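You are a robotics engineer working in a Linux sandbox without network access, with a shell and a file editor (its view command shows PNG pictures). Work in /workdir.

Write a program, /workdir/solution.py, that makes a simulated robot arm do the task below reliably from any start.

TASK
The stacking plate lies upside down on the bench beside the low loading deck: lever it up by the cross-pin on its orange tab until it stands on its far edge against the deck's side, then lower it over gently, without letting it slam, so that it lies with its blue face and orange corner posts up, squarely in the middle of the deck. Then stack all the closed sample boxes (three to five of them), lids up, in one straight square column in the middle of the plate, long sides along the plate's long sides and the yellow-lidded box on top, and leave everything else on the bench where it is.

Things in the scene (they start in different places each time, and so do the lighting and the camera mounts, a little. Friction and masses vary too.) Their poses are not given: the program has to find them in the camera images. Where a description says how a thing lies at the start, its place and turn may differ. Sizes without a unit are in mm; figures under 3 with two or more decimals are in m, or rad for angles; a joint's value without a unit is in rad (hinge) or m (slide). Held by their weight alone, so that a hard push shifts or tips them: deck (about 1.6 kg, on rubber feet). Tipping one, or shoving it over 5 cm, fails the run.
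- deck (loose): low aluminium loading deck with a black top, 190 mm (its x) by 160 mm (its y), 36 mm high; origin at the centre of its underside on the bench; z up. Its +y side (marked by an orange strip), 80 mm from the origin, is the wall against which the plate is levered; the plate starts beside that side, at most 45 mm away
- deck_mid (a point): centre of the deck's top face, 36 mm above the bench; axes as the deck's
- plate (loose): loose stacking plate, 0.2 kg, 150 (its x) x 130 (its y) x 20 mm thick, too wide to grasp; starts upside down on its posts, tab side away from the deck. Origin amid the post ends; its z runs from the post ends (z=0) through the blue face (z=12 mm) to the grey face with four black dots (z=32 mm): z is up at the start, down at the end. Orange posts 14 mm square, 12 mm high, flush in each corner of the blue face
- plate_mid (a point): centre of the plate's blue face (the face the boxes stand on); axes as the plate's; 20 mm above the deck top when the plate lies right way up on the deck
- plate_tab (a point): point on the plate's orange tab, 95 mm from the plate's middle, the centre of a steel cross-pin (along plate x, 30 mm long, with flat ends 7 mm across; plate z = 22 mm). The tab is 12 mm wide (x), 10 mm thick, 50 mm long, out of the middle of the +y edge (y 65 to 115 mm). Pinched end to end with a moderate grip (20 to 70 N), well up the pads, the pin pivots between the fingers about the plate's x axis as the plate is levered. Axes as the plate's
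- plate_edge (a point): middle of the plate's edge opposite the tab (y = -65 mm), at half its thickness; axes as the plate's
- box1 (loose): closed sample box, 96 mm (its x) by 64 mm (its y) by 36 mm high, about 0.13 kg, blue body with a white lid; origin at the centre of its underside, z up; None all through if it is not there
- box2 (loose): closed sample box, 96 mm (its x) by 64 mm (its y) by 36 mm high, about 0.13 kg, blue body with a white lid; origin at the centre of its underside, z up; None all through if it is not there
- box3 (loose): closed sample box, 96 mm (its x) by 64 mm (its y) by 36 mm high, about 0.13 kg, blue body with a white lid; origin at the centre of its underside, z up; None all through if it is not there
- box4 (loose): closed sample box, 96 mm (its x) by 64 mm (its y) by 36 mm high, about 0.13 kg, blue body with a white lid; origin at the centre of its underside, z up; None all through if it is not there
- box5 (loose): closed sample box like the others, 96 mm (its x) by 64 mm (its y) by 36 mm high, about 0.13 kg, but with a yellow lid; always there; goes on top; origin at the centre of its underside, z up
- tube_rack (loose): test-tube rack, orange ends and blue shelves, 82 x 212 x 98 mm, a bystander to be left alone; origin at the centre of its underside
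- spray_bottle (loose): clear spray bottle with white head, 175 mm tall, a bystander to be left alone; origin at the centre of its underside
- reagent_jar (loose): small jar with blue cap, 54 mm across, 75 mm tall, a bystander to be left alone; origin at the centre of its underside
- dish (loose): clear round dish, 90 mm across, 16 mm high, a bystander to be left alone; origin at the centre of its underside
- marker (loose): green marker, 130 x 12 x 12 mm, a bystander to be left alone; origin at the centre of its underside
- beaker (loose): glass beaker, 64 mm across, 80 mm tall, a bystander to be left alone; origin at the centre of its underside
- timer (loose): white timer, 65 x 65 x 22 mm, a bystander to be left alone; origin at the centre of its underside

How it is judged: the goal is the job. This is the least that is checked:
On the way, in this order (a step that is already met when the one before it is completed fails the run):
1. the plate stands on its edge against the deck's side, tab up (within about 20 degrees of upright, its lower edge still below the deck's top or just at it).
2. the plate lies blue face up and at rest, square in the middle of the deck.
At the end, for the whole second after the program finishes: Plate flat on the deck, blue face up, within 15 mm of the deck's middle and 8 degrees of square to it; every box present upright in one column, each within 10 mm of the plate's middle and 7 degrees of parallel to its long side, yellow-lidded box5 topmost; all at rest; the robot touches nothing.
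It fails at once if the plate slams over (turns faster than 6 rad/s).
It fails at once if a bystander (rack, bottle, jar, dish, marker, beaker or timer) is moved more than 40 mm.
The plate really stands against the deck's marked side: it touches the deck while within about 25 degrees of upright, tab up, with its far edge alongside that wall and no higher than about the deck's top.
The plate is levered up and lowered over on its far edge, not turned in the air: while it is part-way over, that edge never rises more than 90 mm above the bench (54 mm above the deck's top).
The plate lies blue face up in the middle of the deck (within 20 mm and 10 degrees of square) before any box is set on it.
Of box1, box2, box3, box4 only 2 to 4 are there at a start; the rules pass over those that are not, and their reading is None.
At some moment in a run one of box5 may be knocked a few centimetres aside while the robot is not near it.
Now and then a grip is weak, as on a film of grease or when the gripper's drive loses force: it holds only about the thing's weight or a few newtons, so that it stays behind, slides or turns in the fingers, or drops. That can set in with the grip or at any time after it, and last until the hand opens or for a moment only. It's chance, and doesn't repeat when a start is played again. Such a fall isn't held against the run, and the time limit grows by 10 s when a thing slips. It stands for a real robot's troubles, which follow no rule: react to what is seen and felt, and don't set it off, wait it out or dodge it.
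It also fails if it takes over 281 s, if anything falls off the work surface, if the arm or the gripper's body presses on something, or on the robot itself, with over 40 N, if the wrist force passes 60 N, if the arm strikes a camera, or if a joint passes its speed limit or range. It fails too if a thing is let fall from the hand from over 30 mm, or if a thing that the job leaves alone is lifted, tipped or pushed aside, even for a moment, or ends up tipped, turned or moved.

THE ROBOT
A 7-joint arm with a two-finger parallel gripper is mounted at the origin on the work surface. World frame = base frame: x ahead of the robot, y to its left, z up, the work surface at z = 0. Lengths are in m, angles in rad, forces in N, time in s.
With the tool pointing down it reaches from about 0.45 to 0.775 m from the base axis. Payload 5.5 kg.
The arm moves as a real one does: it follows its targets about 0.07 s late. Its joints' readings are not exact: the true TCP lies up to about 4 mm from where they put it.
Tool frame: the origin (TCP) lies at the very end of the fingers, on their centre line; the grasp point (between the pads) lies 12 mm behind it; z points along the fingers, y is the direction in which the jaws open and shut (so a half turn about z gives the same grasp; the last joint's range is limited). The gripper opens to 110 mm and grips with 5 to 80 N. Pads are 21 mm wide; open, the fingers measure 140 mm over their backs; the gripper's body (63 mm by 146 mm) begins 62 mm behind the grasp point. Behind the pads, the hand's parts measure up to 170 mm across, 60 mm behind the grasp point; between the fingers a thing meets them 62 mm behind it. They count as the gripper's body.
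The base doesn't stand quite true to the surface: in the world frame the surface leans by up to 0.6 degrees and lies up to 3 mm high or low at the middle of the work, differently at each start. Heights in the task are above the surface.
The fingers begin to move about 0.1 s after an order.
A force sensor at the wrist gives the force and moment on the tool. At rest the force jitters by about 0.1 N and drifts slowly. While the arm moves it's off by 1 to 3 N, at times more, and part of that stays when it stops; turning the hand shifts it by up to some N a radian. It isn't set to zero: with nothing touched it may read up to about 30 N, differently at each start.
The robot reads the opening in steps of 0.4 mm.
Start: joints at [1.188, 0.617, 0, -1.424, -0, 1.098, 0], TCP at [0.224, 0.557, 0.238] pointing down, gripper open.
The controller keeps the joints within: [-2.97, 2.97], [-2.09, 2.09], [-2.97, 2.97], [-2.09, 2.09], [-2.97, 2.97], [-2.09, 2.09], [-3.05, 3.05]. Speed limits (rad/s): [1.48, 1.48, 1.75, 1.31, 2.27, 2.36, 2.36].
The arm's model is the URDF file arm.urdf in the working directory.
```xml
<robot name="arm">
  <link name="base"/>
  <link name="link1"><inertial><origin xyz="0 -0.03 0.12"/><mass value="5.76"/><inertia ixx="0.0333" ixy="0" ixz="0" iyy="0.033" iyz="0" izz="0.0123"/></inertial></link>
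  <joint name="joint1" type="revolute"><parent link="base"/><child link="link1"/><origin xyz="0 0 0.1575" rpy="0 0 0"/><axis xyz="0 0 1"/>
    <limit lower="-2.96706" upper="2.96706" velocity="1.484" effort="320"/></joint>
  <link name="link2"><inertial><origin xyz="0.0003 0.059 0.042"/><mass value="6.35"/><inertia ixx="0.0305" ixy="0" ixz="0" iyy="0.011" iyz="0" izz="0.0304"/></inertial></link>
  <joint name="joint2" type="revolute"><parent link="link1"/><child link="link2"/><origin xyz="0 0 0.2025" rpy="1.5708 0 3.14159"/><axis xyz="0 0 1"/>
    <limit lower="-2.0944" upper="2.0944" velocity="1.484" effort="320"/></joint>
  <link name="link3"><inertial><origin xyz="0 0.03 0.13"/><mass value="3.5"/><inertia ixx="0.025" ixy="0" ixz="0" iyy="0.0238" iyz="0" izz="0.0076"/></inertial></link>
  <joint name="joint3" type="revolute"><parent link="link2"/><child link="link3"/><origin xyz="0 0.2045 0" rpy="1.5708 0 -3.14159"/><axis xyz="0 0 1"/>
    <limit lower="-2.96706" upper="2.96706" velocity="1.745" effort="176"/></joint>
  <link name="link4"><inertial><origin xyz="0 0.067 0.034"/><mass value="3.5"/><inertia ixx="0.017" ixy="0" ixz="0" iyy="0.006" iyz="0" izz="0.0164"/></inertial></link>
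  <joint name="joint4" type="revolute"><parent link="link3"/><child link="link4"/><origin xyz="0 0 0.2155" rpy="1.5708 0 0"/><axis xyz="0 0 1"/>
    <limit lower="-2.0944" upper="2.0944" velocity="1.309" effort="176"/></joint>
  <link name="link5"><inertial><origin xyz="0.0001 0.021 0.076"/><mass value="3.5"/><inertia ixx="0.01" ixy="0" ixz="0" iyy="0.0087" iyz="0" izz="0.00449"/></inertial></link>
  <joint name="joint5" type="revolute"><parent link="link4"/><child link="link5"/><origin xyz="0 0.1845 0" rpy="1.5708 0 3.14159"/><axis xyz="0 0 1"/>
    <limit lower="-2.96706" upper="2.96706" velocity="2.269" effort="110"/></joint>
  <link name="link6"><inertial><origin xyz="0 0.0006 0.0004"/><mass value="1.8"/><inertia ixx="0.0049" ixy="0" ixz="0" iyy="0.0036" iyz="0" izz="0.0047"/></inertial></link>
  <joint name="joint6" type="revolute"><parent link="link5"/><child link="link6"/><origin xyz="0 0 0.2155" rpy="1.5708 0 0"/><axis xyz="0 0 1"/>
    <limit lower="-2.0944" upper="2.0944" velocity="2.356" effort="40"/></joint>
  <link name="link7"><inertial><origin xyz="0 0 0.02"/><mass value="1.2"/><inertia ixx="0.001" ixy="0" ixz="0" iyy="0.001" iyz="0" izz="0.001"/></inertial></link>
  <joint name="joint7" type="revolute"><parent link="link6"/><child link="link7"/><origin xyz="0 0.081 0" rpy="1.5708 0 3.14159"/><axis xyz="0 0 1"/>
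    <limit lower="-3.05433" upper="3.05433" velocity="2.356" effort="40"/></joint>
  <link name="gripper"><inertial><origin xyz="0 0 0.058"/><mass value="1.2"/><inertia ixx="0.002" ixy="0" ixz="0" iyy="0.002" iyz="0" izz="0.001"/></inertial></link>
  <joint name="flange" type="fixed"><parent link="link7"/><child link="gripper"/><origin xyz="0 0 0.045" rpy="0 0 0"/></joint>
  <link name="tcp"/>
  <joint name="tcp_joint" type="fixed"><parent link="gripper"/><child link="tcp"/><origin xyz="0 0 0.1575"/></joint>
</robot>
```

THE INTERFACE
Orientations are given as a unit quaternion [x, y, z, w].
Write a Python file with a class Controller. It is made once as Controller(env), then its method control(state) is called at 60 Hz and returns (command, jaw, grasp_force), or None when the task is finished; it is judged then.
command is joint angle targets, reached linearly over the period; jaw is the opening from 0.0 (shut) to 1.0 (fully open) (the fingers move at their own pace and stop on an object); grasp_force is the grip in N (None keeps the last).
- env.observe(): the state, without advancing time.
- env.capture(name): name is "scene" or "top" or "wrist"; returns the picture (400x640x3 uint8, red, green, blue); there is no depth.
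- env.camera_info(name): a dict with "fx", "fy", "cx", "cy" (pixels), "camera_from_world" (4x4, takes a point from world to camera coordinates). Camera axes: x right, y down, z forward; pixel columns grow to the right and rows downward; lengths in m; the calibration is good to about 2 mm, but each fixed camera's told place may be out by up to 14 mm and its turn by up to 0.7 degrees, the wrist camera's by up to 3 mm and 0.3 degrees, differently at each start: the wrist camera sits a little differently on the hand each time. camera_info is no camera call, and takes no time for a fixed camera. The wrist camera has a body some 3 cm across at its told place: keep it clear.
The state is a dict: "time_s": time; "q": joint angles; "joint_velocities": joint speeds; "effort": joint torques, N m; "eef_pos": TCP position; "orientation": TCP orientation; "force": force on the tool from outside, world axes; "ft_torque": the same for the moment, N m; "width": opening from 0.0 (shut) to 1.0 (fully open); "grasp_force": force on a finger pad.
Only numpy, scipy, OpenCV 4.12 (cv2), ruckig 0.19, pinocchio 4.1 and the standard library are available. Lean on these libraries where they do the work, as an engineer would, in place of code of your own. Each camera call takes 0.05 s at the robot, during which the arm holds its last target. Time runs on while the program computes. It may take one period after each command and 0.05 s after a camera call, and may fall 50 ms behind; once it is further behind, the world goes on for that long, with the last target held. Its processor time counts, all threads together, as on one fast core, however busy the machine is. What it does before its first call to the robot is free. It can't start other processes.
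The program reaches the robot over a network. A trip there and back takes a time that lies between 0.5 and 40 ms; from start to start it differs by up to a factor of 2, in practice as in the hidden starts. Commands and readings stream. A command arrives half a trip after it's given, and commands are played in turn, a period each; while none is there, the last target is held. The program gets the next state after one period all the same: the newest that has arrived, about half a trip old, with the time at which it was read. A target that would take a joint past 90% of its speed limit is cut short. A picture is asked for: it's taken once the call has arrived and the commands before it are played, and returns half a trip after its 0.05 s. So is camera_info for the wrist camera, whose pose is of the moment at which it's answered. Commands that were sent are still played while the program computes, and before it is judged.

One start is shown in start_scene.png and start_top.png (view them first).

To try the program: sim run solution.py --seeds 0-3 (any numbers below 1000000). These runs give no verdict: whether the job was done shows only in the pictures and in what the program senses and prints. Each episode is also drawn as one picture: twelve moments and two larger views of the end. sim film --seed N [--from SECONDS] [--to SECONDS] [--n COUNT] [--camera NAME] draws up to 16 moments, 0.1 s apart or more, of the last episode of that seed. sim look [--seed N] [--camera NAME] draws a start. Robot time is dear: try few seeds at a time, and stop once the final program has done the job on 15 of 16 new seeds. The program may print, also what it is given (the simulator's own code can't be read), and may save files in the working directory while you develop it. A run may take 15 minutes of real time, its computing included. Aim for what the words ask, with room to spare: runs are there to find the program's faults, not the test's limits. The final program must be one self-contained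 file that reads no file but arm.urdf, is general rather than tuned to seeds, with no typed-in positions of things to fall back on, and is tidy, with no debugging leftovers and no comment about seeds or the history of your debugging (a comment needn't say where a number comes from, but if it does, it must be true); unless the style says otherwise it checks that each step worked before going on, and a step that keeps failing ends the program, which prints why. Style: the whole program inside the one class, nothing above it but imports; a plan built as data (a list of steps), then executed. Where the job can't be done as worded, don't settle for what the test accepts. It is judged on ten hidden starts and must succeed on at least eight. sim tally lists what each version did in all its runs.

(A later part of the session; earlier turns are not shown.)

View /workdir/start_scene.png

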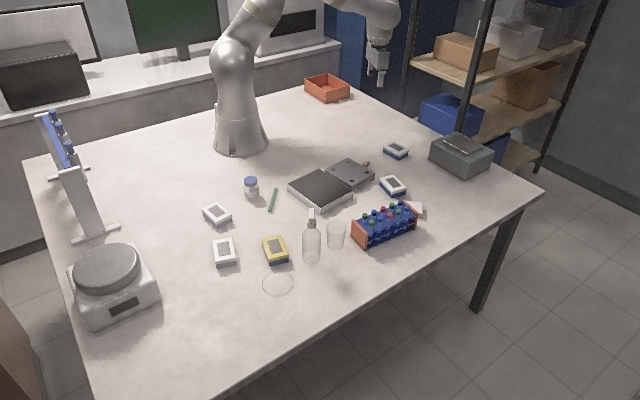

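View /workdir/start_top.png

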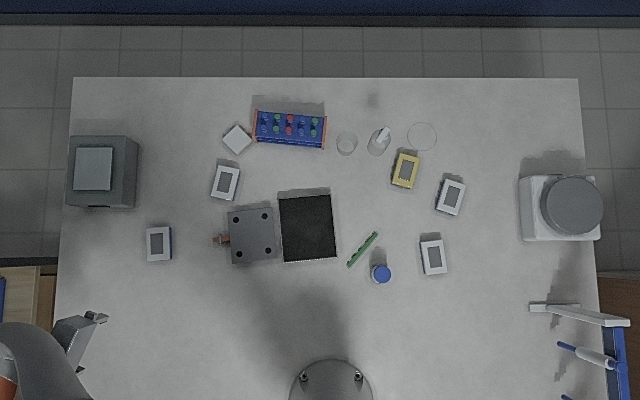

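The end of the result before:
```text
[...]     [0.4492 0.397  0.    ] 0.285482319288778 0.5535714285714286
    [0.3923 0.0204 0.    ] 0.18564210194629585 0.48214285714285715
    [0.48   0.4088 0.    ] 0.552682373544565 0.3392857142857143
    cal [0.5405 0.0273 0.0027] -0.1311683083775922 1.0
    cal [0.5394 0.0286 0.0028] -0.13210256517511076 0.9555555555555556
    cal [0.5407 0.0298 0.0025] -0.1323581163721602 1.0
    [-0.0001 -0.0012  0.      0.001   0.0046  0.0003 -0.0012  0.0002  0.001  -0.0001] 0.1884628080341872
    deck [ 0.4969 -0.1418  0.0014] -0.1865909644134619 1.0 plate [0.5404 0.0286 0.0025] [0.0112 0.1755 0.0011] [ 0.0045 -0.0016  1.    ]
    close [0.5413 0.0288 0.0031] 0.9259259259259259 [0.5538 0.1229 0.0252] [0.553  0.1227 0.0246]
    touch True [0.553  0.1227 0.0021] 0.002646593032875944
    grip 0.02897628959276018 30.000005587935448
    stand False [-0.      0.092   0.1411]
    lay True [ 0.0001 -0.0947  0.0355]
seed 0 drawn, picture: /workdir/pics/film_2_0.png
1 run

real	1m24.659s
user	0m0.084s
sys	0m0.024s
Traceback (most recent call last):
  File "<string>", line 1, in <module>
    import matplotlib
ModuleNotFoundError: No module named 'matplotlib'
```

```bash
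cd /workdir; cat > dev/show.py <<'EOF'
import sys,pickle,cv2,numpy as np
D=pickle.load(open(f'data/run_{sys.argv[1]}.pkl','rb')); V=D['views']
print([(i,round(v['t'],1)) for i,v in enumerate(V)])
idx=[int(a) for a in sys.argv[2:]] or range(len(V))
im=[np.clip(V[i]['image'].astype('f')*1.2,0,255).astype('uint8')[:,:,::-1].copy() for i in idx]
for i,m in zip(idx,im):
    cv2.putText(m,f"{i} t={V[i]['t']:.1f}",(5,20),0,.6,(0,255,255),2); cv2.drawContours(m,cv2.findContours(V[i]['clear'],1,1)[0],-1,(0,255,0),1)
c=3 if len(im)>6 else 2
while len(im)%c: im.append(im[0]*0)
cv2.imwrite('m.png',np.vstack([np.hstack(im[i:i+c]) for i in range(0,len(im),c)]))
EOF
cat > dev/tr.py <<'EOF'
import sys,pickle,numpy as np
np.set_printoptions(precision=1,suppress=True,linewidth=160)
T=pickle.load(open(f'data/run_{sys.argv[1]}.pkl','rb'))['trace']; a,b,n=float(sys.argv[2]),float(sys.argv[3]),int(sys.argv[4])
T=T[(T[:,0]>=a)&(T[:,0]<=b)]
for r in T[::n]: print('%.2f'%r[0],r[1:4]*1000,r[4:7]-T[0,4:7],r[7:9],(r[9:12]-T[0,9:12])*100)
EOF
python dev/show.py 9871 5 6 7 8 9 10 11 12 13 14 15 17; python dev/tr.py 9871 12 32 8
```

View /workdir/m.png

View /workdir/pics/film_2_0.png

```text
[(0, 0.0), (1, 2.8), (2, 4.4), (3, 6.1), (4, 7.1), (5, 8.9), (6, 14.2), (7, 15.6), (8, 16.6), (9, 19.9), (10, 21.7), (11, 30.0), (12, 31.6), (13, 34.3), (14, 36.0), (15, 37.2), (16, 40.0), (17, 43.2)]
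12.01 [553.1 122.7   2. ] [0. 0. 0.] [49.9  7.2] [0. 0. 0.]
12.14 [553.  122.7   2.1] [  3.4   0.9 -11. ] [49.9  2.1] [ 18.1 -36.1   3.4]
12.28 [553.  122.7   2.1] [  3.4   0.8 -10.6] [49.9  2.3] [ 17.8 -37.2   3.1]
12.41 [553.  122.7   2.1] [  3.3   0.9 -10.6] [49.9  2.3] [ 17.7 -36.6   3.1]
12.54 [553.  122.7   2.1] [  3.4   0.8 -10.6] [49.9  2.3] [ 17.9 -36.7   3.2]
12.68 [553.  122.7   2.1] [  3.4   0.9 -10.5] [49.9  2.3] [ 18.2 -37.3   3.3]
12.81 [553.  122.7   2.1] [  4.    1.2 -11.9] [49.9  1.6] [ 20.3 -42.    4.4]
12.94 [553.  122.7   2.8] [  5.4   1.1 -15.6] [49.9  0. ] [ 26.3 -62.7   5.4]
13.07 [553.  122.7   5.8] [  5.9   1.4 -15.3] [49.9  0. ] [ 27.3 -62.8   4.6]
13.21 [553.1 122.7   9. ] [  5.5   1.1 -14.7] [49.9  0. ] [ 26.7 -62.9   5.3]
13.34 [553.1 122.7  10. ] [  5.3   1.2 -15.1] [49.9  0. ] [ 26.3 -62.1   5.4]
13.47 [553.1 122.7  10.1] [  5.1   1.2 -15.2] [45.4  0. ] [ 26.1 -62.1   5.6]
13.61 [553.1 122.7  10.1] [  5.3   1.3 -15.1] [29. 30.] [ 25.8 -62.3   6.2]
13.74 [553.1 122.7  10.1] [  5.3   1.2 -15.1] [29. 30.] [ 26.2 -62.2   6.4]
13.88 [553.1 122.7  10.1] [  5.2   1.2 -15.1] [29. 30.] [ 26.5 -62.1   6.3]
14.01 [553.1 122.7  10.1] [  5.1   1.2 -15.1] [29. 30.] [ 25.4 -62.3   6. ]
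14.14 [553.1 122.7  10.1] [  5.3   1.2 -15.3] [29. 30.] [ 25.7 -61.8   6.3]
14.33 [553.  122.7  10.1] [  5.4   1.3 -16.1] [29. 30.] [ 26.2 -66.1   7.5]
14.47 [552.8 122.5  11.6] [  5.6   1.2 -16.3] [29. 30.] [ 25.3 -64.7   8.1]
14.60 [552.8 121.6  16.8] [  5.2   1.6 -16.7] [29. 30.] [ 28.  -63.9   5.6]
14.73 [552.7 120.1  24.3] [  5.    0.9 -16.2] [29. 30.] [ 32.3 -63.1   5.2]
14.87 [552.4 118.1  32. ] [  4.8   0.8 -17.6] [29. 30.] [ 35.9 -63.5   5.2]
15.00 [552.2 115.8  39.7] [  4.9   0.9 -17.1] [29. 30.] [ 38.8 -63.2   5. ]
15.13 [551.8 113.   47.2] [  4.    1.8 -17. ] [29. 30.] [ 40.2 -63.9   5.4]
15.27 [551.5 110.   54.5] [  5.4   1.4 -16.9] [29. 30.] [ 40.1 -64.2   4.9]
15.40 [551.2 107.2  60.4] [  5.4   0.9 -16. ] [29. 30.] [ 39.  -64.5   5.2]
15.53 [551.  105.8  63.1] [  5.1   1.  -16.7] [29. 30.] [ 38.9 -63.6   5. ]
15.72 [550.9 105.6  63.4] [  5.5   1.3 -16.9] [29. 30.] [ 40.9 -65.6   5.7]
15.85 [550.7 105.4  64.1] [  5.6   1.5 -17.3] [29. 30.] [ 41.7 -66.    5.3]
15.98 [549.5 104.2  67.5] [  5.7   1.5 -17.2] [29. 30.] [ 41.9 -66.3   5.4]
16.12 [547.4 101.8  73.7] [  6.1   1.4 -16.5] [29. 30.] [ 41.3 -64.7   5. ]
16.25 [544.9  98.8  80.5] [  5.6   0.5 -16.7] [29. 30.] [ 38.9 -63.9   4.6]
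16.38 [543.   96.4  85.2] [  4.4   0.6 -16.5] [29. 30.] [ 38.9 -62.7   5.3]
16.52 [542.2  95.5  87. ] [  5.1   1.6 -16.6] [29. 30.] [ 38.7 -64.3   4.6]
16.71 [542.   95.4  87.1] [  5.4   1.6 -17.1] [29. 30.] [ 40.9 -65.5   5.1]
16.84 [541.9  94.6  88.2] [  5.8   1.7 -17.5] [29. 30.] [ 42.4 -65.1   5.4]
16.98 [541.3  91.7  91.8] [  4.8   1.6 -17.3] [29. 30.] [ 42.8 -64.1   5.3]
17.11 [540.5  86.9  97.5] [  5.2   1.8 -15.6] [29. 30.] [ 39.7 -64.4   5.2]
17.24 [539.5  81.5 103.3] [  5.3   0.9 -16.7] [29. 30.] [ 39.8 -64.5   5.2]
17.38 [538.4  75.8 108.8] [  5.1   1.1 -17.8] [29. 30.] [ 40.  -64.3   5.1]
17.51 [537.4  69.8 114. ] [  5.2   1.8 -17.9] [29. 30.] [ 40.  -65.    4.8]
17.64 [536.2  63.6 119. ] [  5.9   2.3 -17.5] [29. 30.] [ 40.2 -64.2   5.1]
17.77 [535.1  57.3 123.6] [  6.7   4.6 -14.8] [29. 30.] [ 98.  -94.8  -1.4]
17.91 [534.   51.1 128.1] [  5.7  10.6 -10.1] [29. 30.] [200.7 -63.6  19.5]
18.04 [532.8  44.4 132.1] [ 5.7 10.1 -8.6] [29. 30.] [209.3 -77.1  23.1]
18.18 [531.6  37.4 135.8] [ 6.   9.9 -8.8] [29. 30.] [210.1 -83.6  28.3]
18.31 [530.3  30.2 139. ] [ 7.3 10.8 -6.5] [29. 30.] [217.3 -95.4  29.1]
18.44 [528.7  22.4 141.7] [  4.    1.5 -16.8] [29. 30.] [ 33.  -61.3   5.5]
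18.57 [527.1  14.7 144.1] [  4.6   1.8 -16.6] [29. 30.] [ 39.9 -64.5   5.4]
18.71 [525.7   7.2 146.2] [  5.5   1.8 -16.6] [29. 30.] [ 37.7 -63.1   5.2]
18.84 [524.2  -0.5 148. ] [  4.6   2.4 -17.2] [29. 30.] [ 39.2 -63.9   4.8]
18.98 [522.8  -8.3 149.4] [  4.9   1.3 -17.4] [29. 30.] [ 38.5 -63.1   5.9]
19.11 [521.3 -16.1 150.4] [  4.6   0.9 -16.8] [29. 30.] [ 39.6 -63.7   5.5]
19.24 [519.8 -23.9 151. ] [  4.2   1.5 -16.7] [29. 30.] [ 39.  -63.    4.9]
19.38 [518.3 -31.8 151.2] [  4.8   0.9 -17.7] [29. 30.] [ 38.5 -64.    4.3]
19.51 [516.9 -39.6 151. ] [  5.4   0.9 -16.5] [29. 30.] [ 39.2 -64.1   4.5]
19.64 [515.5 -46.7 150.4] [  5.    1.5 -17. ] [29. 30.] [ 35.5 -62.9   5.1]
19.77 [514.7 -50.7 150. ] [  5.1   0.9 -16.9] [29. 30.] [ 35.  -63.2   5.3]
19.96 [514.6 -51.6 149.9] [  5.2   1.4 -16.8] [29. 30.] [ 38.9 -63.8   5. ]
20.09 [514.6 -51.6 149.9] [  5.2   1.4 -16.9] [29. 30.] [ 39.2 -63.6   4.7]
20.23 [514.6 -51.6 149.9] [  5.1   1.4 -16.8] [29. 30.] [ 38.5 -63.5   4.9]
20.36 [514.6 -51.6 149.5] [  5.    1.4 -16.9] [29. 30.] [ 38.2 -63.9   5.3]
20.49 [514.6 -51.6 148.8] [  4.9   1.3 -16.9] [29. 30.] [ 38.4 -64.6   5.1]
20.62 [514.6 -51.6 147.9] [  5.4   1.2 -17.1] [29. 30.] [ 38.8 -64.2   4.8]
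20.76 [514.6 -51.6 146.9] [  5.1   1.3 -17.3] [29. 30.] [ 38.6 -63.9   4.9]
20.89 [514.6 -51.6 146. ] [  5.3   1.  -16.9] [29. 30.] [ 38.3 -63.7   4.7]
21.02 [514.6 -51.6 145.1] [  5.    1.5 -16.8] [29. 30.] [ 39.2 -63.4   5.2]
21.16 [514.6 -51.6 144.1] [  5.3   1.3 -16.8] [29. 30.] [ 38.8 -63.9   5.2]
21.29 [514.6 -51.6 143.2] [  5.2   1.7 -16.9] [29. 30.] [ 39.  -63.2   5.1]
21.43 [514.6 -51.6 142.4] [  5.3   1.6 -16.8] [29. 30.] [ 38.8 -64.4   5.1]
21.56 [514.6 -51.6 142. ] [  5.1   1.6 -16.7] [29. 30.] [ 40.1 -65.    5.1]
21.75 [514.6 -51.6 141.9] [  5.2   1.7 -16.7] [29. 30.] [ 40.3 -64.9   6.5]
21.88 [514.6 -51.6 142.2] [  5.2   1.3 -17. ] [29. 30.] [ 38.  -63.9   4.8]
22.02 [514.5 -52.  145.1] [  5.3   2.  -17.5] [29. 30.] [ 42.5 -64.6   5.5]
22.15 [514.  -54.7 149.5] [  5.4   2.7 -17.2] [29. 30.] [ 47.4 -65.3   5. ]
22.28 [512.6 -62.1 152.3] [  5.1   1.5 -16.9] [29. 30.] [ 39.3 -63.7   4.7]
22.42 [511.2 -69.6 154.7] [  4.7   1.5 -17.2] [29. 30.] [ 39.  -63.4   4.8]
22.55 [509.8 -77.2 156.6] [  4.9   1.3 -17.4] [29. 30.] [ 38.2 -63.5   5.6]
22.68 [508.3 -85.  158. ] [  4.7   0.9 -16.3] [29. 30.] [ 38.8 -64.1   5.2]
22.82 [506.9 -92.8 158.9] [  5.8   2.1 -17.2] [29. 30.] [ 39.8 -63.4   5. ]
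22.95 [ 505.4 -100.6  159.3] [  4.3   2.  -17. ] [29. 30.] [ 39.  -63.9   4.8]
23.08 [ 503.9 -108.5  159.3] [  4.3   1.5 -16.4] [29. 30.] [ 38.6 -64.3   4.6]
23.22 [ 502.4 -116.3  158.8] [  5.    1.5 -16.7] [29. 30.] [ 39.5 -62.7   5.4]
23.35 [ 500.9 -124.1  157.9] [  5.4   1.7 -16.8] [29. 30.] [ 38.9 -63.6   5.2]
23.48 [ 499.5 -131.9  156.5] [  5.3   1.6 -16.8] [29. 30.] [ 39.8 -64.1   5. ]
23.62 [ 498.  -139.5  154.7] [  5.6   1.4 -16.9] [29. 30.] [ 38.2 -63.3   5. ]
23.75 [ 496.6 -147.1  152.5] [  4.8   1.7 -16.5] [29. 30.] [ 39.2 -63.5   5.1]
23.88 [ 495.2 -154.5  149.8] [  5.4   1.3 -16.9] [29. 30.] [ 39.  -63.7   5. ]
24.02 [ 493.8 -161.8  146.8] [  4.8   2.  -17.2] [29. 30.] [ 38.8 -64.    4.9]
24.15 [ 492.4 -168.8  143.3] [  4.8   1.7 -16.3] [29. 30.] [ 38.4 -64.    4.7]
24.28 [ 491.1 -175.5  139. ] [  5.9   1.7 -16.4] [29. 30.] [ 39.4 -63.6   4.6]
24.42 [ 489.9 -182.   134.6] [  5.2   1.1 -16.3] [29. 30.] [ 38.4 -63.2   5.2]
24.55 [ 488.7 -188.4  129.9] [  5.4   1.2 -16.4] [29. 30.] [ 39.8 -63.    5.4]
24.68 [ 487.5 -194.6  125.1] [  4.4   2.  -16.7] [29. 30.] [ 39.7 -63.5   4.9]
24.82 [ 486.3 -200.8  120.1] [  4.6   1.3 -17.5] [29. 30.] [ 39.4 -63.7   5.3]
24.95 [ 485.2 -206.8  114.9] [  5.3   1.8 -16.5] [29. 30.] [ 41.6 -66.1   6.2]
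25.08 [ 484.2 -211.7  108.8] [  5.4   1.3 -17.4] [29. 30.] [ 33.9 -63.    5. ]
25.22 [ 483.4 -215.6  101.8] [  5.9   0.9 -15.3] [29. 30.] [ 41.2 -70.6   5.4]
25.35 [ 482.7 -219.3   94.8] [  4.    1.5 -15.3] [29. 30.] [ 39.9 -72.5   5.9]
25.48 [ 482.1 -222.6   87.5] [  5.5   2.1 -15.6] [29. 30.] [ 36.5 -71.    4.9]
25.62 [ 481.5 -225.5   80.1] [  5.5   1.4 -15.3] [29. 30.] [ 35.1 -70.2   5.1]
25.75 [ 481.  -228.1   72.6] [  4.6   2.3 -13.8] [29. 30.] [ 33.1 -68.3   5.1]
25.88 [ 480.5 -230.3   64.9] [  5.3   2.1 -14.6] [29. 30.] [ 30.3 -67.8   4.5]
26.02 [ 480.1 -232.1   57.1] [  4.8   1.6 -14.2] [29. 30.] [ 28.5 -66.9   4.4]
26.15 [ 479.8 -233.5   49.3] [  5.9   1.4 -14.9] [29. 30.] [ 25.7 -66.4   4.8]
26.28 [ 479.6 -234.4   42.4] [  5.    2.4 -14.9] [29. 30.] [ 26.1 -64.2   5.1]
26.42 [ 479.5 -234.8   38.7] [  5.5   1.6 -15. ] [29. 30.] [ 25.9 -63.4   4.9]
26.55 [ 479.5 -234.8   38. ] [  5.2   1.9 -14.8] [29. 30.] [ 27.2 -60.8   4.5]
26.68 [ 479.5 -234.8   38. ] [  5.    2.1 -14.6] [29. 30.] [ 27.  -59.3   4.2]
26.82 [ 479.5 -234.9   37.9] [  5.    2.  -14.6] [29. 30.] [ 26.2 -60.4   3.7]
26.95 [ 479.5 -234.8   37.5] [  5.1   2.  -14.6] [29. 30.] [ 26.5 -61.6   4.2]
27.08 [ 479.5 -234.9   36.6] [  5.5   1.9 -14.6] [29. 30.] [ 26.5 -62.2   4.2]
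27.22 [ 479.5 -234.9   36.3] [ 3.5  2.1 -9. ] [29.  33.1] [ 33.9 -29.2   5.8]
27.35 [ 479.6 -234.9   36.4] [  5.    1.3 -12.6] [38.1  1.3] [ 29.1 -55.3   5.6]
27.48 [ 479.5 -234.9   36.4] [  4.3   1.5 -12. ] [49.2  1.5] [ 30.7 -48.4   5.6]
27.62 [ 479.5 -234.9   36.4] [  4.1   1.5 -11.9] [49.9  1.6] [ 31.5 -43.9   5.2]
27.75 [ 479.5 -234.9   36.4] [  4.    1.4 -12.2] [49.9  1.5] [ 30.7 -42.7   6. ]
27.88 [ 479.3 -234.7   39.9] [  5.3   0.8 -18.2] [49.9  0. ] [ 26.9 -61.    4.8]
28.02 [ 479.2 -234.7   62.2] [  6.5   1.6 -18.4] [49.9  0. ] [ 26.  -61.5   5.3]
28.15 [ 479.5 -234.8  107. ] [  6.9   1.9 -18.6] [49.9  0. ] [ 25.9 -61.9   5.4]
28.28 [ 479.8 -235.   158.6] [  4.    1.3 -13.4] [49.9  0. ] [ 26.7 -61.8   4.4]
28.42 [ 479.9 -235.   195.7] [  3.4   0.7 -10.5] [49.9  0. ] [ 26.8 -61.    5.3]
28.55 [ 479.8 -235.   209.2] [  4.9   1.  -13.9] [49.9  0. ] [ 26.  -61.3   5.2]
28.68 [ 479.6 -234.7  210.1] [  5.3   1.  -15.2] [49.9  0. ] [ 25.7 -60.7   4.6]
28.82 [ 480.4 -231.9  210. ] [  5.   -1.1 -15.7] [49.9  0. ] [ 22.  -60.7   3.3]
28.95 [ 482.7 -223.2  210.1] [  5.6   2.3 -14.4] [49.9  0. ] [ 24.4 -63.6   4.5]
29.08 [ 485.9 -210.1  210.2] [  6.6   2.2 -14.5] [49.9  0. ] [ 32.3 -66.7   6.4]
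29.22 [ 488.8 -196.4  210.3] [  7.6  -0.4 -14.6] [49.9  0. ] [ 37.1 -68.5   6.8]
29.35 [ 491.4 -182.8  210.4] [  7.    2.6 -13.6] [49.9  0. ] [ 41.1 -68.9   9.2]
29.48 [ 493.6 -169.1  210.6] [  7.9   4.2 -15.7] [49.9  0. ] [ 46.  -68.6  10.1]
29.62 [ 495.4 -155.8  210.7] [  6.1   6.5 -16.8] [49.9  0. ] [ 52.7 -68.1  12.7]
29.75 [ 496.5 -145.9  210.7] [  7.6   6.3 -14.4] [49.9  0. ] [ 58.7 -65.4  13.6]
29.88 [ 496.9 -142.   210.8] [  8.2   4.4 -15.4] [49.9  0. ] [ 57.6 -64.8  13.5]
30.02 [ 496.9 -141.8  210.8] [  7.8   4.1 -15.2] [49.9  0. ] [ 54.1 -64.4  12.8]
30.20 [ 496.9 -141.8  210.8] [  7.8   3.8 -15. ] [49.9  0. ] [ 54.5 -65.1  11.9]
30.33 [ 496.9 -141.8  210.8] [  7.8   4.  -15. ] [49.9  0. ] [ 54.7 -64.1  11.8]
30.47 [ 496.9 -141.8  210.8] [  7.9   4.2 -15.7] [49.9  0. ] [ 56.5 -62.7  13.2]
30.60 [ 496.9 -141.8  210.8] [  7.7   4.4 -15.4] [49.9  0. ] [ 59.7 -59.7  16. ]
30.73 [ 496.9 -141.8  210.8] [  5.9   6.4 -14.6] [49.9  0. ] [ 60.8 -55.5  17.2]
30.87 [ 496.9 -141.8  210.8] [  6.3   6.3 -15. ] [49.9  0. ] [ 61.7 -51.7  17.5]
31.00 [ 496.9 -141.8  210.8] [  6.    6.9 -14.5] [49.9  0. ] [ 61.4 -47.9  18.9]
31.13 [ 496.9 -141.8  210.8] [  6.3   5.5 -14.8] [49.9  0. ] [ 61.2 -43.6  19.1]
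31.27 [ 496.9 -141.8  210.8] [  5.7   8.1 -16.6] [49.9  0. ] [ 60.  -39.8  20.3]
31.40 [ 496.9 -141.8  210.8] [  4.6   6.3 -14.8] [49.9  0. ] [ 58.6 -37.7  20.7]
31.53 [ 496.9 -141.8  210.8] [  5.4   6.8 -14.7] [49.9  0. ] [ 57.4 -36.4  19.7]
31.73 [ 496.9 -141.8  210.8] [  5.    6.7 -15.1] [49.9  0. ] [ 57.3 -36.6  18.6]
31.86 [ 496.9 -141.8  210.8] [  4.9   7.1 -15. ] [49.9  0. ] [ 57.8 -36.8  20. ]
31.99 [ 496.9 -141.8  210.8] [  5.3   6.9 -15.2] [49.9  0. ] [ 58.4 -37.9  20.3]
```

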